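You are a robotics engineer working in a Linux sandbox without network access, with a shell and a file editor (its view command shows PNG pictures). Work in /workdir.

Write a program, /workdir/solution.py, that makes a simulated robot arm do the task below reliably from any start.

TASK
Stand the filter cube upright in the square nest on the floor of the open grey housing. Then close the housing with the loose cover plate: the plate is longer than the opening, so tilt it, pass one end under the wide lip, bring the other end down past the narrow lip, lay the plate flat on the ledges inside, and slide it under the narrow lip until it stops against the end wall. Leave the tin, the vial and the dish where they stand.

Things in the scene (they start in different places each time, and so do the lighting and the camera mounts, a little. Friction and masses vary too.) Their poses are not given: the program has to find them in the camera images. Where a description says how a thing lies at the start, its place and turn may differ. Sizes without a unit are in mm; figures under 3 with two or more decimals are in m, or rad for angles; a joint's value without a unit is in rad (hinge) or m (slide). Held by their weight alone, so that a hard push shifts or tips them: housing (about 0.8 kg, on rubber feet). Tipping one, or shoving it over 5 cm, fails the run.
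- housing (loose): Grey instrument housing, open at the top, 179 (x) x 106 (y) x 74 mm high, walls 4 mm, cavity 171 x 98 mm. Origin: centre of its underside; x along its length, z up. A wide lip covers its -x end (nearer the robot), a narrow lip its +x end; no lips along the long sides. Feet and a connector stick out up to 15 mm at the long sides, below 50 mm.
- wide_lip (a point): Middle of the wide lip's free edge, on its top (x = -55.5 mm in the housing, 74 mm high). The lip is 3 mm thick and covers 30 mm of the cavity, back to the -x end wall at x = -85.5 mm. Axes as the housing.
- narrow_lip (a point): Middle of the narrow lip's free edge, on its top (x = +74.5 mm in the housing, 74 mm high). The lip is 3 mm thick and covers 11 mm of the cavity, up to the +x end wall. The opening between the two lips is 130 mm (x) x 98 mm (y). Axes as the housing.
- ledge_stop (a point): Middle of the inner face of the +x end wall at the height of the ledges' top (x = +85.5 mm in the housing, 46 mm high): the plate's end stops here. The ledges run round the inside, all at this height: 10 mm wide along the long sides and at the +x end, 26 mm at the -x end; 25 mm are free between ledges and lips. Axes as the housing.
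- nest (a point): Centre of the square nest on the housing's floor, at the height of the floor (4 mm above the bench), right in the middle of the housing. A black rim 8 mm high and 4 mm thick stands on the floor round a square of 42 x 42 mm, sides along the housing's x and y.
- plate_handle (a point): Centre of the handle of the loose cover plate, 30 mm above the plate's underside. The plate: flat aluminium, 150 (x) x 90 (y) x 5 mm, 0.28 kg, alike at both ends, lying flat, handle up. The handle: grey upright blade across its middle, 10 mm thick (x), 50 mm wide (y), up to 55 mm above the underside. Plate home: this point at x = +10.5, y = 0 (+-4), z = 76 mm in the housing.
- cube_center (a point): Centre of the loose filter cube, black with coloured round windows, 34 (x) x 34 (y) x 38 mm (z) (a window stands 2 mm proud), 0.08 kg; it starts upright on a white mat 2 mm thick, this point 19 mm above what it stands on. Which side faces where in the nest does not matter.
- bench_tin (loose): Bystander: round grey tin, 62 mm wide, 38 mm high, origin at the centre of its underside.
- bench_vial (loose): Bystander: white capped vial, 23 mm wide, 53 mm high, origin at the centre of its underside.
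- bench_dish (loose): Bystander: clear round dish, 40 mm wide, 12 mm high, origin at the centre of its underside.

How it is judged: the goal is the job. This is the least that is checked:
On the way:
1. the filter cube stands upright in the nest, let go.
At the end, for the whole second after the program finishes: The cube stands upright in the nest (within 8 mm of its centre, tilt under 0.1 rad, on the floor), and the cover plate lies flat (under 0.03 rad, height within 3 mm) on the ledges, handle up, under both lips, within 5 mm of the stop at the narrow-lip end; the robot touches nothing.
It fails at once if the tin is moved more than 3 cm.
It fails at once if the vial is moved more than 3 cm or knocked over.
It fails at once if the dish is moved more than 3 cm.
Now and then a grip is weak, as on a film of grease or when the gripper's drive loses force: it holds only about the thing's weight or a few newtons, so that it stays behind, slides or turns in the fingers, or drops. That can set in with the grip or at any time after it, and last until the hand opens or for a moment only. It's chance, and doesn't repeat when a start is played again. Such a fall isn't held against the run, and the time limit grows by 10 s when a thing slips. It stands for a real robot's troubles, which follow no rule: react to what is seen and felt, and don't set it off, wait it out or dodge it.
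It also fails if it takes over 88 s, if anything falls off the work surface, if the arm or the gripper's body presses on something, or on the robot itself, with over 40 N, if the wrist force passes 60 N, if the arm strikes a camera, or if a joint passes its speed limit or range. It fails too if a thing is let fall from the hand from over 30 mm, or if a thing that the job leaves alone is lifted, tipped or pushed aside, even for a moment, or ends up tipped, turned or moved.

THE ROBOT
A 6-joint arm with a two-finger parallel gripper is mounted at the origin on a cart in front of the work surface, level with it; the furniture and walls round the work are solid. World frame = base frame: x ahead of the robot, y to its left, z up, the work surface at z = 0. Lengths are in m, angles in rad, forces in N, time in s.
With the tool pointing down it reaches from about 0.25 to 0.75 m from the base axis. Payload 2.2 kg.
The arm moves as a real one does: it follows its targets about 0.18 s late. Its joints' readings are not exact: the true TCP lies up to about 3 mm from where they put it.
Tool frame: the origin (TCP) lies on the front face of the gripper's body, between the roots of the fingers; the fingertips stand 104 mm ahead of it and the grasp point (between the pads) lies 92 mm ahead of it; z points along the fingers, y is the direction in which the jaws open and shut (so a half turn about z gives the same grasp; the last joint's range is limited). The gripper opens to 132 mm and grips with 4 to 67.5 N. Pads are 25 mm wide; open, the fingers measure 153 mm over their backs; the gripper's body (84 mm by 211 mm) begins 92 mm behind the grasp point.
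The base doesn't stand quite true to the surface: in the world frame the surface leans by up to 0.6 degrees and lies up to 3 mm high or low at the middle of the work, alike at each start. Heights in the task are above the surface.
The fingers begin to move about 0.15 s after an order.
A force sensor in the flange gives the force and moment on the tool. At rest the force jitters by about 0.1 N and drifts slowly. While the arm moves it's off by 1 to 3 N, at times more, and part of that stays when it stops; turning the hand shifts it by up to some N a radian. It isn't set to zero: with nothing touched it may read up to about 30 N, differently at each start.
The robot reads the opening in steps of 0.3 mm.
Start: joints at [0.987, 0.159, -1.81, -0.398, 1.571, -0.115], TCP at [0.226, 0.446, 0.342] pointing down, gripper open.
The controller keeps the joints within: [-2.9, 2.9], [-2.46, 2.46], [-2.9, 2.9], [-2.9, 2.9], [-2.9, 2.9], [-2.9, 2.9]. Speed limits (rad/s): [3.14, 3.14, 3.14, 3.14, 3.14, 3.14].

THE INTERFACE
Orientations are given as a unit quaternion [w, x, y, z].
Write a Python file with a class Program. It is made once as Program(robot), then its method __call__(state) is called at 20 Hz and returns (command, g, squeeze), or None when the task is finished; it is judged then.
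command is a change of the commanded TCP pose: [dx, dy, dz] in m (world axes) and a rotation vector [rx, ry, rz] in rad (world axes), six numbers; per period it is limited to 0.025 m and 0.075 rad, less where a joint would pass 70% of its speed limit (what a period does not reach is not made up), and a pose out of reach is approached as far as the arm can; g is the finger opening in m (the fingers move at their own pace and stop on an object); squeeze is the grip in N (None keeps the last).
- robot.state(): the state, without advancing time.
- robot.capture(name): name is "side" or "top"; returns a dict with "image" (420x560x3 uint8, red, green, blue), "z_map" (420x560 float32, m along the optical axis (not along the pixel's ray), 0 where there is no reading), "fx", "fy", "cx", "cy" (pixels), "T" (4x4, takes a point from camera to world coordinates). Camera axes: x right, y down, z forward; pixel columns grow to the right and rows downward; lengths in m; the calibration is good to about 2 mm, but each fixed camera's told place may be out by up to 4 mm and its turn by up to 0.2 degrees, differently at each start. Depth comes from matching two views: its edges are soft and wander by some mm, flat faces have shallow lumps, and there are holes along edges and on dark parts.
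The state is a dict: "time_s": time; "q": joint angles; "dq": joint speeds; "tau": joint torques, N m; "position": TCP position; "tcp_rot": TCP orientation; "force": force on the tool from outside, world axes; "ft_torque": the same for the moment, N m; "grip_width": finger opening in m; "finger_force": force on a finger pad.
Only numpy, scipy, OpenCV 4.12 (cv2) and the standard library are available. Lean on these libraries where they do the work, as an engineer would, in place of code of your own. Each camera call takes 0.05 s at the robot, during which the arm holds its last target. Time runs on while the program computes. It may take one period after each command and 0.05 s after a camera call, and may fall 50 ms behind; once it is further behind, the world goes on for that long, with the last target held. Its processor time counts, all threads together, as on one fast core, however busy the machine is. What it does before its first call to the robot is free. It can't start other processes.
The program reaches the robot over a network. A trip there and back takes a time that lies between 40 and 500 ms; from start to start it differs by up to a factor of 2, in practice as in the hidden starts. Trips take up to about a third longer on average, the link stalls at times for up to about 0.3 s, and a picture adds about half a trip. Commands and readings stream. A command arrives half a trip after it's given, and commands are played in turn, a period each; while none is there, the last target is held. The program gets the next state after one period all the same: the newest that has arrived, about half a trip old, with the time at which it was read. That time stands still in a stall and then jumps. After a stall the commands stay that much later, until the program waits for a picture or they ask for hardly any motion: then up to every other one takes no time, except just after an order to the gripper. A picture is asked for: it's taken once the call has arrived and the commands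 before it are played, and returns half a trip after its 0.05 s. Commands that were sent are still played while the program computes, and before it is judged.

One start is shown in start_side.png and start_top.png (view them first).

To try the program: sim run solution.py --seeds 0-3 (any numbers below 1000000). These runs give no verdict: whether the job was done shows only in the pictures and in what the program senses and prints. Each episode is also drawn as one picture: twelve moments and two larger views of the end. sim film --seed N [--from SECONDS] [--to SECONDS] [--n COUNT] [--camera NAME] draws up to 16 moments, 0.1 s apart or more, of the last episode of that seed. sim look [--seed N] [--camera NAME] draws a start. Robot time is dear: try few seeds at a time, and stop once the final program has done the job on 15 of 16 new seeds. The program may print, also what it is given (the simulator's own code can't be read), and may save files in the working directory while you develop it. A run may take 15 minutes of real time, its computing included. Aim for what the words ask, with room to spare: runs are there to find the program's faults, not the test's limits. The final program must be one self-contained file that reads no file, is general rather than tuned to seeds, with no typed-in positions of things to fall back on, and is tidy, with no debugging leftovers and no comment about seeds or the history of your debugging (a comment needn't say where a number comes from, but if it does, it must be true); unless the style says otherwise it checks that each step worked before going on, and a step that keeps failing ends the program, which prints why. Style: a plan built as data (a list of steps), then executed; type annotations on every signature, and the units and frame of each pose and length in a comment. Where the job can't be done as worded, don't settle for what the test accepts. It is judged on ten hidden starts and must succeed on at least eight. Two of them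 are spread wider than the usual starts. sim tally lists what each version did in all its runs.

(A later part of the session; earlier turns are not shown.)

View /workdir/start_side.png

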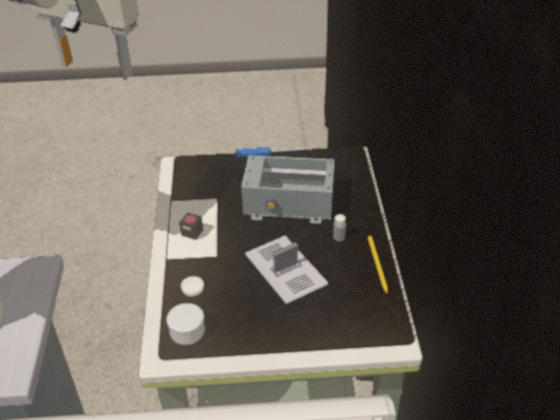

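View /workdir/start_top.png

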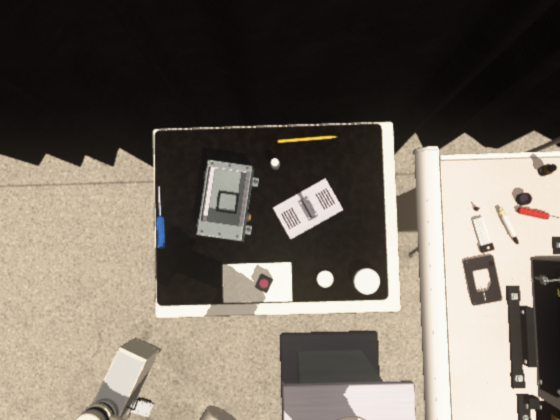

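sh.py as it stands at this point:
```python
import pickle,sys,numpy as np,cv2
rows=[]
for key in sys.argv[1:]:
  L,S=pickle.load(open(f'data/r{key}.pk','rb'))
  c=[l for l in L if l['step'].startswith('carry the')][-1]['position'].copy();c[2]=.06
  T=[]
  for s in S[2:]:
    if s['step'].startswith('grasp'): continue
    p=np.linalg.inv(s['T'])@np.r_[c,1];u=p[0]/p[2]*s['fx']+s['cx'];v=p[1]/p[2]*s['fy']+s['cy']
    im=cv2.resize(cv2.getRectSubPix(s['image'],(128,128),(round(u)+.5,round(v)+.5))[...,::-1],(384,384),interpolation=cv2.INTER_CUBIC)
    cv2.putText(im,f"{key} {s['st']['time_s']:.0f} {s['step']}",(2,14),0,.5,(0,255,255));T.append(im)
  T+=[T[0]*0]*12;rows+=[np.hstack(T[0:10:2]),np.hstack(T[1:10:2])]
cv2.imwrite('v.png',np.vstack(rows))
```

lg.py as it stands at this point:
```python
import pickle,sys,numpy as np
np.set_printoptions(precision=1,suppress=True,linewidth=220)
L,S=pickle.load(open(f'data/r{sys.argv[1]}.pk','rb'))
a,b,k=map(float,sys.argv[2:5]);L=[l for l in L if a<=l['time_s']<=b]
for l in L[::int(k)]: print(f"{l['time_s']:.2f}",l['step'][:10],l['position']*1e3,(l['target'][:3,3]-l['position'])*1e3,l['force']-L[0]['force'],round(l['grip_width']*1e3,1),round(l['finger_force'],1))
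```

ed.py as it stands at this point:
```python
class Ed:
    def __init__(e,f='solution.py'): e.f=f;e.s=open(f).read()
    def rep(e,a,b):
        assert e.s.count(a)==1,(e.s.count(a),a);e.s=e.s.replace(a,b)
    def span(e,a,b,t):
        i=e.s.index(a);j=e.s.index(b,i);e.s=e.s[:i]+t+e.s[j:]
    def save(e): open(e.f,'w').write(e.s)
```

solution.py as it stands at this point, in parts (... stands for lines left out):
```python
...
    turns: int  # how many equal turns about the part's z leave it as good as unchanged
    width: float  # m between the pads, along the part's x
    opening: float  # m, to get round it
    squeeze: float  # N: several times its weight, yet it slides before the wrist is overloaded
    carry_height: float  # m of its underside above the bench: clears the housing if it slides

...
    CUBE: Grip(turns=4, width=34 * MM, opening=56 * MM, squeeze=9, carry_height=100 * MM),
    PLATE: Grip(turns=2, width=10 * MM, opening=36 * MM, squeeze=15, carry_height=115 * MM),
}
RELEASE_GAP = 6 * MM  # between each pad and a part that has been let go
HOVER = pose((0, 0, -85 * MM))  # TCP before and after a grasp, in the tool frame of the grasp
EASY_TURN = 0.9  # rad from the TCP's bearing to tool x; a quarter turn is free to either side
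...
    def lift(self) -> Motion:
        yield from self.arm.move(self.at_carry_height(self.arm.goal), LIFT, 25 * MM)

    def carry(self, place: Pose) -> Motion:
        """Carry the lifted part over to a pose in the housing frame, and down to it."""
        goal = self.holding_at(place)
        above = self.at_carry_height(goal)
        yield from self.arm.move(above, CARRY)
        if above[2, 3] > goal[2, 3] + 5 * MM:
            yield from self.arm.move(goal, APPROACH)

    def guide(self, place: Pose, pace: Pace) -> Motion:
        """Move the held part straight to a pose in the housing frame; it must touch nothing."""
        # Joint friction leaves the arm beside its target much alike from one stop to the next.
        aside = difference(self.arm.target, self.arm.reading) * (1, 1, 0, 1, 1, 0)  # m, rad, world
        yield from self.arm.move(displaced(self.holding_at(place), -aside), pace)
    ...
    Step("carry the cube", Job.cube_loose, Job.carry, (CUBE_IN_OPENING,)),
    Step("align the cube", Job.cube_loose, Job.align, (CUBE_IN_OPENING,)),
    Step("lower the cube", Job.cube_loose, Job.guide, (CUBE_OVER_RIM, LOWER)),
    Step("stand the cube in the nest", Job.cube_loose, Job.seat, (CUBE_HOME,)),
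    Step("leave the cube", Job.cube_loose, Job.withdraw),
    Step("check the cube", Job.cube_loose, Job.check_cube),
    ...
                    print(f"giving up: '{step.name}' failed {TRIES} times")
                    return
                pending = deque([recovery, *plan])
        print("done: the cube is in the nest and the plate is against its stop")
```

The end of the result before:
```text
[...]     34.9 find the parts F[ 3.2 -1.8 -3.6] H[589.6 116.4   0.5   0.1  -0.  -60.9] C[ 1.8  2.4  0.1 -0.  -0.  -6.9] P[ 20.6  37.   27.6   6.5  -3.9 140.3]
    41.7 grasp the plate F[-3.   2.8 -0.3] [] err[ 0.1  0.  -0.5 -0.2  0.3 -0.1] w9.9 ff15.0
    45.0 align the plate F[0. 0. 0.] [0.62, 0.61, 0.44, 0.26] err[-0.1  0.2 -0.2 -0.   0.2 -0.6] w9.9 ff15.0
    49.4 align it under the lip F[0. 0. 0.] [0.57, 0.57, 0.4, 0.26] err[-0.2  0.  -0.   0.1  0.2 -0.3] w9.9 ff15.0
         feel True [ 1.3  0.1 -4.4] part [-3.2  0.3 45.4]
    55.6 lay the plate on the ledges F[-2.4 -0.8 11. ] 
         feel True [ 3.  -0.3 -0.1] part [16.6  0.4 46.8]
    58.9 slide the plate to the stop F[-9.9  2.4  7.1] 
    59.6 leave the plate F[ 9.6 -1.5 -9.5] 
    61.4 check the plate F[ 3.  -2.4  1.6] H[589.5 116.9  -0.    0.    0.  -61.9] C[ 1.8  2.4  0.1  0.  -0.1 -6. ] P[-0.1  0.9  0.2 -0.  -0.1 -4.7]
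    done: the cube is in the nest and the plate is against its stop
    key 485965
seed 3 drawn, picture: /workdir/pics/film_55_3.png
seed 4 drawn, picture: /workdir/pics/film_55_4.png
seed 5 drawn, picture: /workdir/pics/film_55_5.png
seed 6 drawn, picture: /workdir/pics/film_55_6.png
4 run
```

```bash
cd /workdir; python3 sh.py 501734 485965; python3 lg.py 477300 35 39 3
```

View /workdir/v.png

```text
35.03 pass the n [532.3 305.5 187.6] [ 2.  -0.4 -1.9] [0. 0. 0.] 9.9 15.0
35.17 pass the n [532.3 305.5 187.6] [ 4.8 -0.7 -3.3] [ 0.1 -0.   0.1] 9.9 15.0
35.33 pass the n [531.2 306.  185.6] [ 9.1 -1.6 -2.8] [-0.6 -0.3 -0.7] 9.9 15.0
35.48 pass the n [533.9 308.1 187.1] [ 9.5 -3.9 -5.8] [ 0.1  0.2 -0.2] 10.9 2.1
35.63 pass the n [538.7 306.8 187.5] [ 7.3 -2.9 -7.4] [-0.4 -0.1  0.3] 10.9 2.0
35.78 pass the n [542.8 305.5 185.1] [ 4.6 -1.7 -5.6] [-1.4  0.9  4.9] 10.9 15.3
35.94 pass the n [546.1 304.7 183.3] [ 1.3 -1.  -3.9] [0.3 1.1 6.4] 10.9 15.5
36.09 pass the n [547.9 304.1 181.9] [-3.6  0.9  2.3] [1.3 1.1 7. ] 11.2 15.7
36.23 pass the n [548.1 303.9 181.4] [-3.8  1.   2.8] [0.9 0.6 7.2] 11.2 15.8
36.38 pass the n [547.7 302.4 181.4] [-3.4  2.6  2.7] [0.3 0.6 7. ] 11.5 16.0
36.53 pass the n [546.2 302.4 182.2] [-2.   2.5  2. ] [-0.3 -0.4  6.4] 11.2 15.8
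36.69 pass the n [545.1 303.6 183.4] [-0.8  1.3  0.7] [-0.1 -1.4  4.7] 11.2 15.4
36.84 pass the n [544.6 304.5 184.1] [-0.3  0.4  0. ] [-0.7 -1.1  4.3] 10.9 15.2
36.99 pass the n [544.3 305.  184.5] [-0.  -0.  -0.3] [-0.7 -1.1  3.5] 10.9 15.1
37.12 pass the n [544.2 305.1 184.6] [ 0.  -0.2 -0.4] [-0.6 -1.1  3.4] 10.9 15.0
37.19 pass the n [544.2 305.2 184.7] [ 0.  -0.2 -2. ] [-0.7 -0.8  3.2] 10.9 15.0
37.42 pass the n [544.2 305.3 184.9] [ 0.  -0.3 -4.4] [-1.  -0.6  3. ] 10.9 15.0
37.57 pass the n [544.2 305.3 184.9] [ 0.  -0.4 -6.7] [ 0.1 -0.7  1.3] 10.9 6.0
37.74 pass the n [544.4 305.4 185.1] [-0.1 -0.4 -9.2] [-0.6 -0.7  1.4] 10.9 5.9
37.89 pass the n [544.5 305.4 185.4] [ -0.2  -0.5 -11.7] [-0.6 -0.5  0.8] 10.9 5.9
38.04 pass the n [544.8 305.6 184.1] [ -0.6  -0.7 -12.7] [-0.1  0.1  2.9] 11.2 6.2
38.17 pass the n [544.7 305.5 180.5] [ -0.5  -0.6 -11.3] [-0.3  0.2  2.9] 12.3 6.4
38.33 pass the n [545.3 305.8 178.8] [-0.3 -0.1  0.1] [-2.4 -1.  12.5] 12.5 6.7
38.48 pass the n [546.1 306.2 178.5] [-1.1 -0.5  0.3] [-4.3 -1.9 18. ] 12.8 6.8
38.64 pass the n [546.7 306.5 177.1] [-1.6 -0.8  1.7] [-4.1 -1.  18.3] 13.1 6.8
38.78 pass the n [546.7 306.5 175.6] [-1.6 -0.8  3.2] [-0.5  0.8 13.8] 13.1 6.1
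38.94 pass the n [545.2 305.8 174.6] [-0.2 -0.1  4.2] [-0.6 -0.2  2.6] 22.2 0.0
```

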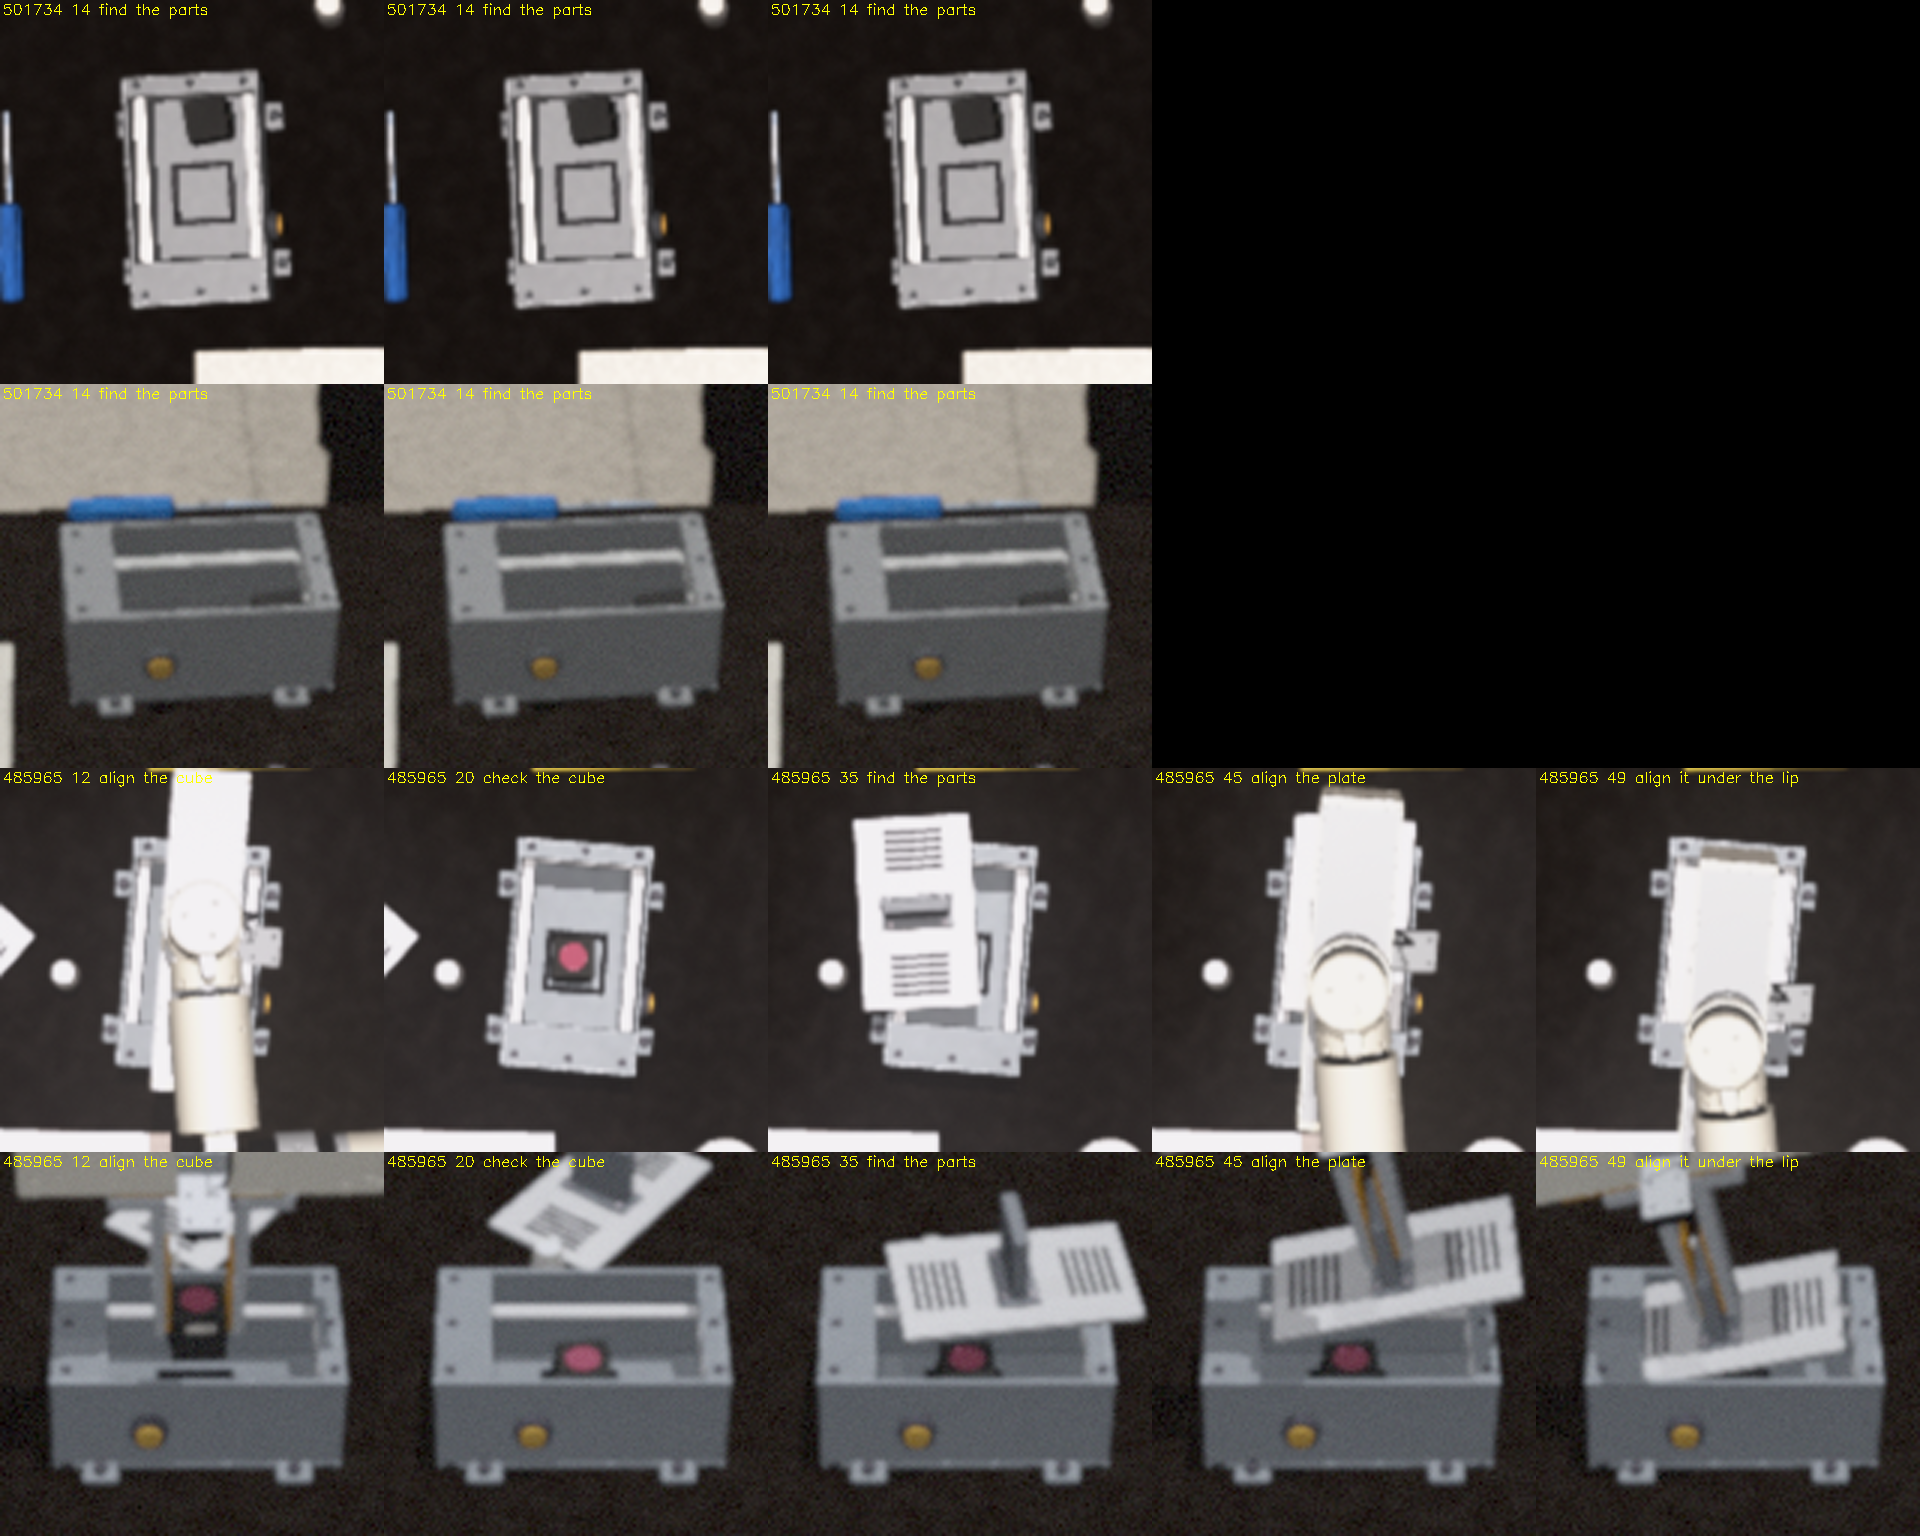

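```bash
cd /workdir; python3 - <<'E'
from ed import Ed
e=Ed()
e.rep("""        yield from self.arm.move(above, CARRY)
        if above[2, 3] > goal[2, 3] + 5 * MM:
            yield from self.arm.move(goal, APPROACH)
""","""        if above[2, 3] > goal[2, 3] + 5 * MM:
            yield from self.arm.glide(above, CARRY)
            yield from self.arm.move(goal, APPROACH)
        else:
            yield from self.arm.move(goal, CARRY)
""")
e.rep("    squeeze: float  # N: several","    weight: float  # N\n    squeeze: float  # N: several")
e.span("GRIPS = {","RELEASE_GAP =","""GRIPS = {
    CUBE: Grip(4, width=34 * MM, opening=56 * MM, weight=0.8, squeeze=9, carry_height=100 * MM),
    PLATE: Grip(2, width=10 * MM, opening=36 * MM, weight=2.8, squeeze=15, carry_height=115 * MM),
}
""")
e.rep("""    def carry(self""","""    def pick_up(self) -> Motion:
        \"\"\"Lift the grasped part, provided that the fingers are felt to press on it.\"\"\"
        self.check_squeeze()
        yield from self.lift()
        self.check_squeeze()

    def check_squeeze(self) -> None:
        if max(state["finger_force"] for state in self.arm.states) < GRIPS[self.part].weight:
            raise StepFailed(f"the grip is too weak to carry the {self.part.name}")

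    def carry(self""")
e.s=e.s.replace("Job.lift)","Job.pick_up)")
e.rep("""        print("done: the cube is in the nest and the plate is against its stop")""","""        print(f"done: {self.job.result()}")""")
e.rep("""    # Looking
""","""    def result(self) -> str:
        cube = np.linalg.norm(self.offset(CUBE, CUBE_HOME)[:2]) / MM  # mm
        plate = max(0, -self.offset(PLATE, PLATE_HOME)[0]) / MM  # mm
        return f"cube seen {cube:.1f} mm from the nest's centre, plate {plate:.1f} mm from its stop"

    # Looking
""")
e.save()
E
(cat solution.py; cat <<'E'
_seat,_pu=Job.seat,Job.pick_up
def seat1(j,place):
    if not hasattr(j,'x') and j.scene[HOUSING][1,3]>.17:
        j.x=1;yield from j.guide(pose((0,.010,.015)),FINE);yield from j.arm.set_fingers(.046)
    else: yield from _seat(j,place)
def pu1(j):
    yield from _pu(j)
    if j.part is PLATE and not hasattr(j,'x'): j.x=1;raise StepFailed('injected')
PLAN[:]=[replace(s,action=seat1) if s.name=='stand the cube in the nest' else replace(s,action=pu1) if s.action is _pu else s for s in PLAN]
VERB=0;FAULTS=None
E
cat devtail.py) > dev.py; sim run dev.py --seeds 105-106
```

```bash
cd /workdir; sed -n 1,560p solution.py | cut -c1-130 | head -c 29000
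```

```text
seed 105: ran (77.21 s, 1.93 s of it while the program computed)
  peaks (forces smoothed over 0.04 s; joint_speed as a share of its limit): {'wrist_N': 12.26, 'joint_speed': 0.42}
  printed:
    0.0 find the parts F[0. 0. 0.] H[541.2  57.9  -0.4   0.1   0.    4.1] C[-124.3  176.    -3.4   -0.1   -0.    50.9] P[  0.7 180.7 -47.2  -0.1  -0.1  89.2]
    6.2 grasp the cube F[-3.2  1.7  0.7] [] err[-0.2 -0.1 -0.  -0.2  0.  -0.5] w33.9 ff9.0
    10.9 align the cube F[0. 0. 0.] [0.46, 0.46, 0.32] err[ 0.1  0.   0.1 -0.2 -0.   0.1] w33.9 ff9.0
         feel True [ 0.6 -0.  -5. ] part [0.6 0.8 3. ]
    16.1 stand the cube in the nest F[-2.9 -0.5 10.8] 
    18.7 check the cube F[-2.2  1.1 -0.2] H[537.9  56.5   0.2   0.1   0.1   5.1] C[ 1.7  0.4  0.1  0.  -0.  47.2] P[  0.8 180.7 -47.6   0.1  -0.2  86.9]
    25.4 grasp the plate F[-5.8 -2.5  2.5] [] err[-0.5  0.2 -0.1 -0.3 -0.1 -0.3] w9.9 ff15.0
    'lift the plate' failed: the part slipped out of the fingers
    30.2 find the parts F[ 4.   2.2 -1.1] H[537.6  56.6   0.1   0.1   0.1   5.1] C[ 1.7  0.4  0.2  0.  -0.  47.1] P[ -1.7 179.8 -47.6   0.1  -0.2  93.4]
    37.0 grasp the plate F[ 2.   3.7 -0.5] [] err[-0.1  0.1 -0.1 -0.3 -0.  -0.2] w9.9 ff15.0
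    'lift the plate' failed: injected
         feel True [  0.8   0.3 -21.3] part [ 12.8 181.7  -1.7]
    47.6 find the parts F[2.7 0.1 2.1] H[537.5  56.6  -0.    0.1   0.1   5. ] C[ 1.7  0.4  0.1  0.  -0.  47.3] P[  3.3 181.8 -47.7   0.   -0.2  93.9]
    54.2 grasp the plate F[-3.6 -0.6 -4. ] [] err[-0.2  0.1 -0.1 -0.2  0.  -0.2] w9.9 ff15.0
    58.1 align the plate F[0. 0. 0.] [0.57, 0.57, 0.41, 0.25] err[ 0.2  0.   0.1 -0.   0.2 -0.2] w9.9 ff15.0
    62.4 align it under the lip F[0. 0. 0.] [0.56, 0.56, 0.43, 0.27] err[-0.  -0.3 -0.2  0.  -0.1  0. ] w9.9 ff15.0
         feel True [ 1.4 -0.  -4.1] part [-3.   0.2 45.8]
    69.1 lay the plate on the ledges F[-1.8  0.1 12.3] 
         feel True [ 3.4 -0.5 -0.1] part [17.   0.3 46.8]
    72.5 slide the plate to the stop F[-10.1   1.5   8.3] 
    73.3 leave the plate F[11.5 -2.2 -9.8] 
    75.0 check the plate F[ 3.1  1.1 -1.7] H[537.4  56.9  -0.6   0.1   0.1   4.3] C[ 1.7  0.3  0.2 -0.  -0.  48. ] P[-0.2 -1.3  0.4 -0.1 -0.1 -2.6]
    done: cube seen 1.7 mm from the nest's centre, plate 0.2 mm from its stop
    key 486914
seed 106: stopped at 98.01 s: out of time (98.01 s, 3.05 s of it while the program computed)
  peaks (forces smoothed over 0.04 s; joint_speed as a share of its limit): {'wrist_N': 10.7, 'joint_speed': 0.43}
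  printed:
    0.0 find the parts F[0. 0. 0.] H[607.6 244.7  -0.7  -0.   -0.2 -16.4] C[-198.6  -46.4   -2.7   -0.     0.2 -139.7] P[ -43.  -183.5  -46.1    0.1    0.4 1445. ]
    7.3 grasp the cube F[-0.1  3.1  0.1] [] err[ 0.   0.2  0.  -0.2 -0.  -0.3] w33.9 ff3.4
    'lift the cube' failed: the part slipped out of the fingers
    12.0 find the parts F[0.5 2.7 2. ] H[608.5 248.   -0.3  -0.   -0.2 -16.7] C[-202.2  -46.1   -2.7   -0.     0.2 -100.9] P[ -43.1 -183.6  -46.1    0.1    0.4 1444.8]
    19.0 grasp the cube F[-0.6 -3.6 -1.7] [] err[ 0.   0.1 -0.  -0.1  0.1 -0.2] w34.2 ff8.9
    23.9 align the cube F[0. 0. 0.] [0.56, 0.56, 0.32] err[-0.   0.1 -0.2 -0.1  0.2 -0.1] w34.2 ff8.9
    30.5 check the cube F[2.1 3.6 2. ] H[608.4 248.2  -0.8  -0.   -0.2 -17. ] C[ -0.6  -1.4   3.3   0.    0.  -11.9] P[ -43.  -183.5  -46.1    0.2    0.3 1445.6]
    'check the cube' failed: the cube is not upright in the nest
    30.5 find the parts F[0. 0. 0.] H[608.4 248.2  -0.8  -0.   -0.2 -17. ] C[-0.4 -1.5  3.6  0.  -0.  -7. ] P[ -43.1 -183.5  -46.1    0.1    0.4 1445.2]
    39.3 grasp the fallen cube F[-3.3 -2.8  0.1] [] err[-0.1  0.2 -0.2 -0.2  0.3 -0.2] w34.2 ff8.9
         feel True [  0.3   0.6 -17.3] part [-197.7  -45.2    5.4]
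    47.1 stand it back on its mat F[-1.1  1.9 11.8] 
    49.1 find the cube again F[2.2 0.5 1.7] H[608.3 248.3  -0.9  -0.   -0.2 -17. ] C[-195.4  -39.5   -2.7   -0.     0.2  -89.2] P[ -43.  -183.5  -46.2    0.1    0.4 1444.5]
    56.3 grasp the cube F[-1.2  3.6  2.4] [] err[ 0.  -0.  -0.   0.   0.2 -0.3] w34.2 ff8.9
    61.0 align the cube F[0. 0. 0.] [0.56, 0.56, 0.32] err[ 0.1  0.1 -0.1 -0.1  0.3 -0.1] w34.2 ff8.9
         feel True [ 0.4  0.1 -4.4] part [ 0.5 -0.2  3.4]
    66.6 stand the cube in the nest F[-2.1 -1.4 10.3] 
    69.0 check the cube F[-0.3  0.1  3.6] H[608.3 248.4  -1.1  -0.   -0.2 -17.1] C[ 1.8  0.8 -1.8 -0.   0.  11. ] P[ -43.  -183.5  -46.1    0.1    0.4 1445.5]
    77.1 grasp the plate F[ 6.1 -2.   1. ] [] err[ 0.4  0.2  0.1 -0.3  0.2 -1.1] w9.9 ff15.0
    82.7 carry and tilt the plate F[-3.7  2.5  1.2] 
    82.7 align the plate F[0. 0. 0.] [0.54, 0.54, 0.39, 0.26] err[-0.3  0.1  0.1 -0.  -0.1 -0.4] w9.9 ff15.0
    key 467821
    87.2 align it under the lip F[0. 0. 0.] [0.5, 0.51, 0.37, 0.27] err[-0.3  0.   0.  -0.  -0.1 -0.4] w9.9 ff15.0
         feel True [ 1.   0.3 -4.5] part [-3.6  0.6 45.4]
    93.8 lay the plate on the ledges F[-1.4 -1.3  9.1] 
         feel True [ 3.3  0.2 -0.1] part [16.8  0.7 46.8]
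    97.4 slide the plate to the stop F[-9.4 -0.9  6.3] 
    97.9 leave the plate F[ 8.7  1.1 -6.1] 
seed 105 drawn, picture: /workdir/pics/film_57_105.png
seed 106 drawn, picture: /workdir/pics/film_57_106.png
2 run
```

```text
"""Stand the filter cube in the housing's nest, then close the housing with the cover plate.

The parts and the gripper's body are fitted to the edges in both colour pictures in one
adjustment that also corrects the camera mounts, which ties what is seen to the arm's readings.
The job itself is PLAN, a list of steps at the end of this file.

Units are m, rad, N and s. A pose is a 4x4 matrix from a body's frame to the world frame,
unless a comment names another frame.
"""

from collections import Counter, deque
from dataclasses import dataclass, field, replace
from itertools import chain
from typing import Any, Callable, Generator, Iterator, Optional, Sequence

import cv2
import numpy as np
from numpy.typing import ArrayLike
from scipy import ndimage
from scipy.optimize import differential_evolution, least_squares
from scipy.spatial.distance import cdist
from scipy.spatial.transform import Rotation

Array = np.ndarray
Pose = np.ndarray
Command = tuple[Array, float, float]  # TCP change (m, rad, world axes), opening (m), squeeze (N)
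Motion = Generator[Command, None, Any]

MM = 1e-3  # m
LEDGE = 46 * MM  # z of the ledges' top, housing frame
WIDE_LIP, NARROW_LIP = -55.5 * MM, 74.5 * MM  # x of the lips' free edges, housing frame
FINGERTIP = 104 * MM  # z of the fingertips, tool frame
TIP_HEIGHT = 15 * MM  # z of the fingertips in the frame of a gripped part
BLEED = 0.5  # px by which blur moves a black-and-white edge towards its dark side


class StepFailed(Exception):
    """A step did not achieve what it should; the message says why."""


# ---------------------------------------------------------------- geometry


def pose(shift: ArrayLike = (0, 0, 0), turn: ArrayLike = (0, 0, 0)) -> Pose:
    """Pose, or stack of poses, from a shift (m) and a rotation vector (rad) in the parent frame."""
    rotation = Rotation.from_rotvec(turn).as_matrix()
    result = np.tile(np.eye(4), rotation.shape[:-2] + (1, 1))
    result[..., :3, :3], result[..., :3, 3] = rotation, shift
    return result


def inverse(frame: Pose) -> Pose:
    return np.linalg.inv(frame)


def transform(frame: Pose, points: Array) -> Array:
    """Take points (n x 3, m) from a frame, or from each of a stack of frames, to its parent."""
    return points @ np.swapaxes(frame[..., :3, :3], -1, -2) + frame[..., None, :3, 3]


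def difference(start: Pose, end: Pose) -> Array:
    """Shift (m) and rotation vector (rad) from one pose to another, in the parent's axes."""
    turn = Rotation.from_matrix(end[:3, :3] @ start[:3, :3].T).as_rotvec()
    return np.r_[end[:3, 3] - start[:3, 3], turn]


def displaced(start: Pose, change: Array) -> Pose:
    """The pose whose difference from `start` is `change`."""
    result = pose(start[:3, 3] + change[:3], change[3:])
    result[:3, :3] = result[:3, :3] @ start[:3, :3]
    return result


def raised(frame: Pose, height: float) -> Pose:
    """A pose shifted up (m) in its parent frame."""
    return pose((0, 0, height)) @ frame


def spread(shift: ArrayLike, turn: ArrayLike) -> Array:
    """Six sizes (m, rad) from a shift (mm) and a turn (rad), each one number or three."""
    return np.r_[np.broadcast_to(shift, 3) * MM, np.broadcast_to(turn, 3)]


def close(frame: Pose, other: Pose, limits: Array) -> bool:
    """Whether `other` is within six limits (m, rad, in the axes of `frame`) of `frame`."""
    return bool((np.abs(difference(np.eye(4), inverse(frame) @ other)) < limits).all())


def heading(frame: Pose) -> float:
    """Direction of the frame's x axis about the parent's z axis (rad)."""
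    return float(np.arctan2(frame[1, 0], frame[0, 0]))


# ---------------------------------------------------------------- shapes

CORNERS = np.array([(1, 1), (-1, 1), (-1, -1), (1, -1)])


@dataclass(frozen=True, eq=False)
class Shape:
    """A rigid body in its own frame."""

    name: str
    boxes: Array  # n x 2 x 3: low and high corner (m) of each of its solid boxes
    edges: dict[str, Array]  # for each camera, samples (see `line`) of the edges it shows well


Placed = tuple[Shape, Pose]


def line(start: ArrayLike, end: ArrayLike, contrast: int = 0) -> Array:
    """Edge samples between two points (mm, body frame): point (m), unit tangent and contrast.

    Seen from above, the left side is the brighter (contrast 1), the darker (-1) or either (0).
    """
    start, span = np.multiply(start, MM), np.subtract(end, start) * MM
    length = np.linalg.norm(span)
    count = max(1, round(length / (5 * MM)))
    points = start + np.outer(np.arange(1, count + 1) / (count + 1), span)
    return np.c_[points, np.tile(span / length, (count, 1)), np.full(count, contrast)]


def outline(corners: Sequence[ArrayLike], z: float, contrast: int = 0) -> Array:
    """Edge samples round a level, anticlockwise polygon (mm, body frame)."""
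    ends = zip(corners, np.roll(corners, -1, axis=0))
    return np.vstack([line((*a, z), (*b, z), contrast) for a, b in ends])


def rectangle(half_x: float, half_y: float, z: float, contrast: int = 0, x: float = 0) -> Array:
    """Edge samples round a level rectangle centred at (x, 0, z) (mm, body frame)."""
    return outline(CORNERS * (half_x, half_y) + (x, 0), z, contrast)


def uprights(half_x: float, half_y: float, low: float, high: float) -> Array:
    """Edge samples on the upright edges of a box centred on the z axis (mm, body frame)."""
    return np.vstack([line((*xy, low), (*xy, high)) for xy in CORNERS * (half_x, half_y)])


def solids(*extents: Sequence[float]) -> Array:
    """Boxes (m) from extents x0, x1, y0, y1, z0, z1 (mm), both in the body frame."""
    return np.reshape(extents, (-1, 3, 2)).transpose(0, 2, 1) * MM


# The housing, the plate and the cube have their origin at the centre of their underside.
# Sizes are in mm in the body's frame; those of markings are as they appear in the pictures.
LIP_EDGES = np.vstack([rectangle(89.5, 53, 74, 1), line((-55.5, -49, 74), (-55.5, 49, 74), 1)])
LIP_EDGES = LIP_EDGES[np.abs(LIP_EDGES[:, 0] - 9.5 * MM) > 64 * MM]  # bare walls are too thin
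HOUSING = Shape(
    "housing",
    solids(
        (-89.5, 89.5, -53, 53, 0, 4),  # floor
        (-89.5, 89.5, -53, -49, 0, 74), (-89.5, 89.5, 49, 53, 0, 74),  # long walls
        (-89.5, -85.5, -53, 53, 0, 74), (85.5, 89.5, -53, 53, 0, 74),  # end walls
        (-89.5, -55.5, -53, 53, 71, 74), (74.5, 89.5, -53, 53, 71, 74),  # lips
        (-85.5, 85.5, -49, -39, 42, 46), (-85.5, 85.5, 39, 49, 42, 46),  # long ledges
    ),
    {
        "top": np.vstack([
            LIP_EDGES,
            line((-55, 39, 46), (74, 39, 46), 1), line((74, -39, 46), (-55, -39, 46), 1),  # ledges
            rectangle(26, 26, 9, -1), rectangle(20, 20, 9, 1),  # the nest's rim
        ]),
        "side": np.vstack([LIP_EDGES, uprights(89.5, 53, 2, 74), rectangle(89.5, 53, 0, 1)]),
    },
)
PLATE_MARKS = np.vstack([
    rectangle(16, 22, 5, -1, x=-49), rectangle(16, 22, 5, -1, x=49),  # the fields of vents
    rectangle(13, 28, 6, -1),  # the handle's foot
])
PLATE = Shape(
    "plate",
    solids((-75, 75, -45, 45, 0, 5), (-5, 5, -25, 25, 5, 55)),
    {
        "top": np.vstack([PLATE_MARKS, rectangle(75, 45, 5, 1)]),
        "side": np.vstack([
            PLATE_MARKS, rectangle(75, 45, 5, 1), rectangle(75, 45, 0, 1),
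            rectangle(5, 25, 55), uprights(5, 25, 15, 55),  # handle
        ]),
    },
)
CIRCLE = np.array([(np.cos(a), np.sin(a)) for a in np.radians(np.arange(0, 360, 15))])
WINDOW_EDGES = outline(11.5 * CIRCLE, 38, 1)
CUBE = Shape(
    "cube",
    solids((-17, 17, -17, 17, 0, 38)),
    {
        "top": np.vstack([WINDOW_EDGES, rectangle(17, 17, 38)]),
        "side": np.vstack([
            WINDOW_EDGES, rectangle(17, 17, 38), rectangle(17, 17, 0), uprights(17, 17, 0, 38),
        ]),
    },
)
WINDOW = Shape("cube's window", CUBE.boxes, {"top": WINDOW_EDGES, "side": WINDOW_EDGES})
CASING_EDGES = {
    "top": rectangle(25.2, 105.3, -117, -1),  # tool z points down, so bright is on the right
    "side": np.vstack([
        rectangle(25.2, 105.3, -117), rectangle(25.2, 105.3, -19.5),
        uprights(25.2, 105.3, -117, -19.5),
    ]),
}
# The forearm's origin is in the wrist; its x points away from the robot's base.
FOREARM = Shape("forearm", solids((-200, 0, -38, 38, -30, 30)), {})


def robot_at(tcp: Pose, opening: float) -> list[Placed]:
    """The gripper and the forearm at a TCP pose and a finger opening (m)."""
    gap = opening / MM / 2  # mm
    boxes = solids(  # tool frame
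        (-25.2, 25.2, -105.3, 105.3, -117, -19.5),  # casing
        (-58, -25, -18, 18, -35, 5),  # bracket on its side
        (-32, 32, -32, 32, -200, -117),  # wrist
        (-12.5, 12.5, gap, gap + 10.5, 0, 104), (-12.5, 12.5, -gap - 10.5, -gap, 0, 104),  # fingers
    )
    wrist = tcp[:3, 3] - 175 * MM * tcp[:3, 2]  # m, world
    forearm = pose(wrist, (0, 0, np.arctan2(wrist[1], wrist[0])))
    return [(Shape("gripper", boxes, CASING_EDGES), tcp), (FOREARM, forearm)]


def distance_to(shape: Shape, frame: Pose, points: Array) -> Array:
    """Distance (m) of each world point from a shape at a pose; 0 inside it."""
    local = transform(inverse(frame), points)[:, None]
    nearest = np.clip(local, shape.boxes[:, 0], shape.boxes[:, 1])
    return np.linalg.norm(local - nearest, axis=2).min(axis=1)


def hidden_by(shape: Shape, frame: Pose, points: Array, eye: Array) -> Array:
    """Which world points (m) a shape at a pose hides from an eye (m, world)."""
    local = transform(inverse(frame), points)
    ray = transform(inverse(frame), eye[None]) - local + 1e-12
    shrunk = shape.boxes + np.array([[0.2 * MM], [-0.2 * MM]])
    crossing = (shrunk - local[:, None, None]) / ray[:, None, None]
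    entry, leave = crossing.min(axis=2).max(axis=2), crossing.max(axis=2).min(axis=2)
    return ((entry < leave) & (leave > 0)).any(axis=1)


# ---------------------------------------------------------------- fitting shapes to pictures


@dataclass(eq=False)
class Estimate:
    """A pose that the adjustment may correct."""

    prior: Pose
    sigma: Array  # uncertainty of the prior (m, rad, the body's own axes)
    correction: Array = field(default_factory=lambda: np.zeros(6))  # m, rad, the same axes

    @property
    def pose(self) -> Pose:
        return self.prior @ pose(self.correction[:3], self.correction[3:])


class View:
    """One picture, with the estimate of its camera's mount."""

    def __init__(self, camera: str, shot: dict[str, Any], mount: Estimate) -> None:
        self.camera, self.mount = camera, mount
        self.image, self.depth = shot["image"], shot["z_map"]
        self.focal = np.array([shot["fx"], shot["fy"]])  # px
        self.centre = np.array([shot["cx"], shot["cy"]])  # px
        self.brightness = cv2.cvtColor(self.image, cv2.COLOR_RGB2HSV)[..., 2].astype(np.float32)
        self.gradient = cv2.merge([
            cv2.Scharr(self.brightness, -1, *order, scale=1 / 32) for order in ((1, 0), (0, 1))
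        ])

    def project(self, frame: Pose, points: Array) -> Array:
        """Pixels of points (m) given in a frame, or in each of a stack of frames."""
        local = transform(inverse(self.mount.pose) @ frame, points)
        return local[..., :2] / local[..., 2:] * self.focal + self.centre

    def trace(self, frame: Pose, edges: Array) -> tuple[Array, Array]:
        """Pixels of edge samples, and the unit normals to their left in the picture."""
        points = np.vstack([edges[:, :3], edges[:, :3] + MM * edges[:, 3:6]])
        pixels, ahead = np.split(self.project(frame, points), 2, axis=-2)
        normals = (ahead - pixels)[..., ::-1] * (1, -1)
        return pixels, normals / (np.hypot(normals[..., :1], normals[..., 1:]) + 1e-9)

    def edge_strength(self, pixels: Array, normals: Array, contrast: Array) -> Array:
        """Brightness step per pixel across edges; 0 where it has the wrong sign."""
        step = np.einsum("...i,...i", sample(self.gradient, pixels), normals)
        return np.where(contrast == 0, np.abs(step), np.maximum(step * contrast, 0))

    def visible_edges(self, shape: Shape, frame: Pose, others: Sequence[Placed]) -> Array:
        """The edge samples of a shape at a pose that are in the picture and not hidden."""
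        edges = shape.edges[self.camera]
        pixels = self.project(frame, edges[:, :3])
        seen = ((pixels > 3) & (pixels < np.array(self.depth.shape[::-1]) - 4)).all(axis=1)
        for other in [(shape, frame), *others]:
            seen &= ~hidden_by(*other, transform(frame, edges[:, :3]), self.mount.pose[:3, 3])
        return edges[seen]

    def cloud(self) -> Array:
        """World point (m) of every pixel; NaN where there is no depth."""
        pixels = np.dstack(np.indices(self.depth.shape)[::-1])
        depth = np.where(self.depth > 0, self.depth, np.nan)[..., None]
        local = np.dstack([(pixels - self.centre) / self.focal * depth, depth])
        return transform(self.mount.pose, local)


def sample(image: Array, pixels: Array, method: int = cv2.INTER_CUBIC) -> Array:
    """Values of an image at a two-dimensional array of pixels (column, row)."""
    return cv2.remap(image, pixels.astype(np.float32), None, method)


def search(shape: Shape, guess: Pose, reach: Array, views: Sequence[View],
           others: Sequence[Placed] = ()) -> tuple[Pose, float]:
    """Pose within `reach` (m, rad, body axes) of a guess that best fits the pictures' edges.

    Also returns the fit's quality, from 0 (no edge is there) to 1 (all are there and strong).
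    """
    visible = [(view, view.visible_edges(shape, guess, others)) for view in views]
    visible = [(view, edges) for view, edges in visible if len(edges)]
    if not visible:
        return guess, 0.0
    axes = np.diag(reach)[reach > 0]

    def poses(shares: Array) -> Pose:
        change = shares.T @ axes
        return guess @ pose(change[..., :3], change[..., 3:])

    def cost(shares: Array) -> Array:
        frames = poses(shares)
        strength = np.hstack([
            view.edge_strength(*view.trace(frames, edges), edges[:, 6]) for view, edges in visible
        ])
        return -np.mean(strength / (strength + 15), axis=1)

    best = differential_evolution(
        cost, [(-1, 1)] * len(axes), x0=np.zeros(len(axes)), popsize=14, maxiter=10 * len(axes),
        tol=0.01, polish=False, vectorized=True, updating="deferred", rng=0)
    return poses(best.x), -float(best.fun)


class Sighting:
    """The edges of one body, measured to a fraction of a pixel in one picture."""

    def __init__(self, view: View, body: Estimate, edges: Array, near: Pose) -> None:
        step = 0.25  # px
        offsets = np.arange(-8, 9) * step
        pixels, normals = view.trace(near, edges)
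        profile = view.edge_strength(
            pixels + offsets[:, None, None] * normals, normals, edges[:, 6])
        peak, strength = profile.argmax(axis=0), profile.max(axis=0)
        crowded = (cdist(pixels, pixels) < 3.5) & (cdist(edges[:, :3], edges[:, :3]) > 20 * MM)
        found = (peak > 0) & (peak < len(offsets) - 1) & (strength > 5) & ~crowded.any(axis=1)
        pixels = pixels + offsets[peak, None] * normals
        beside = np.array([pixels + 1.5 * normals, pixels - 1.5 * normals])
        left, right = sample(view.brightness, beside, cv2.INTER_LINEAR)
        pixels += (BLEED * (left - right) / (left + right + 1))[:, None] * normals
        self.view, self.body = view, body
        self.points = edges[found, :3]  # m, body frame
        self.normals = normals[found]
        self.pixels = pixels[found]
        self.weights = (1.4 * strength / (strength + 15))[found]  # 1/px

    def residuals(self) -> Array:
        miss = self.view.project(self.body.pose, self.points) - self.pixels
        return self.weights * np.sum(miss * self.normals, axis=1)

    def derivatives(self) -> dict[Estimate, Array]:
        """Derivatives of the residuals by the body's and by the mount's correction."""
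        relative = inverse(self.view.mount.pose) @ self.body.pose  # body in the camera frame
        local = transform(relative, self.points)
        across = self.weights[:, None] * self.normals * self.view.focal / local[:, 2:]
        by_camera = np.c_[across, -np.sum(across * local[:, :2], axis=1) / local[:, 2]]
        by_body = by_camera @ relative[:3, :3]
        return {
            self.body: np.c_[by_body, np.cross(self.points, by_body)],
            self.view.mount: -np.c_[by_camera, np.cross(local, by_camera)],
        }


def adjust(sightings: Sequence[Sighting]) -> None:
    """Correct all bodies and camera mounts together so that they explain the sightings."""
    unknowns = list(dict.fromkeys(e for s in sightings for e in (s.view.mount, s.body)))
    size = 6 * len(unknowns)

    def residuals(scaled: Array) -> Array:
        for unknown, values in zip(unknowns, scaled.reshape(-1, 6)):
            unknown.correction = values * unknown.sigma
        return np.concatenate([scaled] + [s.residuals() for s in sightings])

    def jacobian(_: Array) -> Array:
        rows = [np.eye(size)]
        for sighting in sightings:
            rows.append(np.zeros((len(sighting.points), size)))
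            for unknown, derivative in sighting.derivatives().items():
                column = 6 * unknowns.index(unknown)
                rows[-1][:, column:column + 6] = derivative * unknown.sigma
        return np.vstack(rows)

    def loss(squares: Array) -> Array:
        """Cauchy loss, made so wide for the priors that none counts as an outlier."""
        width = np.where(np.arange(len(squares)) < size, 1e4, 0.25)
        ratio = 1 + squares / width
        return np.array([width * np.log(ratio), 1 / ratio, np.zeros_like(ratio)])

    start = np.concatenate([e.correction / e.sigma for e in unknowns])
    rough = least_squares(residuals, start, jacobian, method="lm", max_nfev=3).x
    residuals(least_squares(residuals, rough, jacobian, loss=loss, ftol=1e-4, max_nfev=12).x)


# ---------------------------------------------------------------- finding parts roughly

BRIGHT = 80  # grey level that parts the plate, even in shadow, from the black bench


def within(x: Array, y: Array, half_x: float, half_y: float) -> Array:
    """1 inside a centred rectangle and 0 outside, with a soft border (mm, body frame)."""
    return np.clip(np.minimum(half_x - np.abs(x), half_y - np.abs(y)) / 4 + 0.5, 0, 1)


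def largest_blob(mask: Array) -> Array:
    labels, _ = ndimage.label(mask)
    return labels == 1 + np.bincount(labels.ravel(), minlength=2)[1:].argmax()


class BenchMap:
    """The work surface seen from straight above, on a grid in world x and y."""

    CELL = 4 * MM
    CORNER = np.array([0.15, -0.6])  # m, world: the grid spans the arm's reach ahead of its base
    SIZE = (200, 320)  # cells

    def __init__(self, top: View) -> None:
        self.top = top
        self.xy = np.dstack(np.indices(self.SIZE)) * self.CELL + self.CORNER  # m, world
        points = top.cloud()[top.depth > 0]
        cells = np.rint((points[:, :2] - self.CORNER) / self.CELL).astype(int)
        inside = ((cells >= 0) & (cells < self.SIZE)).all(axis=1)
        z = np.full(self.SIZE, np.nan)  # m, world
        z[tuple(cells[inside].T)] = points[inside, 2]
        gap, nearest = ndimage.distance_transform_edt(np.isnan(z), return_indices=True)
        z = z[tuple(nearest)]
        level = (np.abs(z) < 20 * MM) & (gap < 2)
        level = largest_blob(ndimage.binary_opening(level, iterations=3))
        hull = cv2.convexHull(np.argwhere(level)[:, ::-1])
        self.bench = cv2.fillConvexPoly(np.zeros(self.SIZE, np.uint8), hull, 1) > 0
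        self.height = np.maximum(z - np.median(z[level]), 0) * self.bench  # m above the bench

    def colour(self, z: Array) -> Array:
        """Colour of each cell, true for things at the given heights (m, world)."""
        pixels = self.top.project(np.eye(4), np.dstack([self.xy, z]))
        return sample(self.top.image, pixels).astype(np.float32)

    def covered(self, frame: Pose, half_x: float, half_y: float) -> Array:
        """The cells within a rectangle (m) about a frame's origin."""
        return (np.abs((self.xy - frame[:2, 3]) @ frame[:2, :2]) < (half_x, half_y)).all(axis=2)

    def match(self, layers: Array, pattern: Callable[[Array, Array], Array], yaws: Array) -> Pose:
        """Pose at z = 0 at which a pattern over body x and y (mm) best matches the layers."""
        half = 30  # cells
        x, y = np.mgrid[-half:half + 1, -half:half + 1] * self.CELL / MM
        scores = np.array([
            cv2.matchTemplate(
                np.float32(layers), np.float32(pattern(c * x + s * y, c * y - s * x)), cv2.TM_CCORR)
            for c, s in zip(np.cos(yaws), np.sin(yaws))
        ])
        turn, row, column = np.unravel_index(scores.argmax(), scores.shape)
        return pose((*self.xy[row + half, column + half], 0), (0, 0, yaws[turn]))

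    def housing(self) -> Pose:
        """Pose of a tall frame round a low middle, its wide lip towards the robot."""
        def pattern(x: Array, y: Array) -> Array:
            frame = within(x, y, 89.5, 53) - within(x - 9.5, y, 65, 39)
            return 2 * frame - within(x, y, 100, 64)

        layer = np.minimum(self.height, 60 * MM)
        return self.match(layer, pattern, np.radians(np.arange(-88, 89, 4)))

    def cube(self) -> Pose:
        """Pose of the cube, short of its turn, from its pink top window."""
        red, green, blue = cv2.split(self.colour(ndimage.median_filter(self.height, 3)))
        pink = (red > 1.5 * green + 12) & (blue > 0.9 * green)
        window = largest_blob(pink & (self.height > 15 * MM))
        if window.sum() < 15:
            raise StepFailed("the cube's top window is not in view: it may lie on its side")
        z = max(np.median(self.height[window]) - 38 * MM, 0)
        return pose((*self.xy[window].mean(axis=0), z))

    def plate(self, plane: Array, allowed: Array) -> Pose:
        """Pose of a bright rectangle with a tall blade on the plane z = plane . (x, y, 1) (m)."""
        def pattern(x: Array, y: Array) -> Array:
            face = 2 * within(x, y, 75, 45) - within(x, y, 90, 60)
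            blade = 16 * within(x, y, 8, 25) - 2 * within(x, y, 75, 45)
            return np.dstack([face, blade])

        z = self.xy @ plane[:2] + plane[2]
        face = (self.colour(z).min(axis=2) > BRIGHT) & (np.abs(self.height - z) < 10 * MM)
        layers = np.dstack([face, self.height - z > 20 * MM]) & (self.bench & allowed)[..., None]
        flat = self.match(layers, pattern, np.radians(np.arange(-90, 90, 5)))
        lean = Rotation.align_vectors([-plane[0], -plane[1], 1], [0, 0, 1])[0].as_rotvec()
        return displaced(flat, np.r_[0, 0, flat[:2, 3] @ plane[:2] + plane[2] - 5 * MM, lean])

    def raised_plane(self, before: "BenchMap") -> Optional[Array]:
        """Plane (see `plate`) of the largest face that stands higher than in an earlier map."""
        risen = self.height - ndimage.maximum_filter(before.height, 3) > 10 * MM
        face = largest_blob(ndimage.binary_erosion(risen))
        if face.sum() < 60:
            return None
        basis, z = np.c_[self.xy[face], np.ones(face.sum())], self.height[face]
        start = np.linalg.lstsq(basis, z)[0]
        return least_squares(lambda plane: basis @ plane - z, start, loss="cauchy", f_scale=2 * MM).x

    def plate_support(self, frame: Pose, housing: Pose) -> float:
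        """Share of the plate's face, at a pose, that is bright and at the right height."""
        grid = np.mgrid[-64:65:8, -32:33:8, 5:6].reshape(3, -1).T * MM  # m, plate frame
        points = transform(frame, grid[np.abs(grid[:, 0]) > 15 * MM])
        points = points[~hidden_by(HOUSING, housing, points, self.top.mount.pose[:3, 3])]
        if len(points) < 30:
            return 0.0
        height = ndimage.map_coordinates(
            self.height, (points[:, :2] - self.CORNER).T / self.CELL, order=1)
        pixels = self.top.project(np.eye(4), points[None])
        bright = sample(self.top.brightness, pixels)[0] > BRIGHT
        return float(np.mean(bright & (np.abs(height - points[:, 2]) < 10 * MM)))


# ---------------------------------------------------------------- the scene

CLEARLY_BETTER = 1.15  # by this factor a fit must beat that of the expected pose to replace it


class Scene:
    """What the cameras know: the poses of the parts and the error of the arm's readings."""

    RESTING = spread((8, 8, 3), (0.0015, 0.0015, 0.1))  # uncertainty of a part lying level
    ON_LEDGES = spread((5, 2, 0.5), (0.0015, 0.0015, 0.03))  # of the plate inside the housing
    LEANING = spread(5, 0.1)  # of a part that may lean

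    def __init__(self, robot: Any) -> None:
        self.robot = robot
        self.mounts: dict[str, Estimate] = {}
        self.views: list[View] = []  # the newest top and side picture
        self.maps: list[BenchMap] = []  # one for each survey
        self.first_sightings: dict[Shape, list[Sighting]] = {}
        self.part_sightings: dict[Shape, list[Sighting]] = {}
        self.hand_sightings: deque[list[Sighting]] = deque(maxlen=5)

    def __getitem__(self, part: Shape) -> Pose:
        """Where a part was last seen at rest."""
        return self.part_sightings[part][0].body.pose

    def origin(self, part: Shape) -> Pose:
        """Where a part was first seen."""
        return self.first_sightings[part][0].body.pose

    def shoot(self) -> None:
        self.views = []
        for name in ("top", "side"):
            shot = self.robot.capture(name)
            mount = self.mounts.setdefault(name, Estimate(np.array(shot["T"]), spread(3, 0.002)))
            self.views.append(View(name, shot, mount))

    def sight(self, shape: Shape, body: Estimate, slack: float,
              others: Sequence[Placed]) -> list[Sighting]:
        """Measure a body in the newest pictures, which may each show it `slack` mm off."""
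        sightings = []
        for view in self.views:
            near, quality = search(shape, body.pose, spread(slack, 0), [view], others)
            edges = view.visible_edges(shape, near, others)
```

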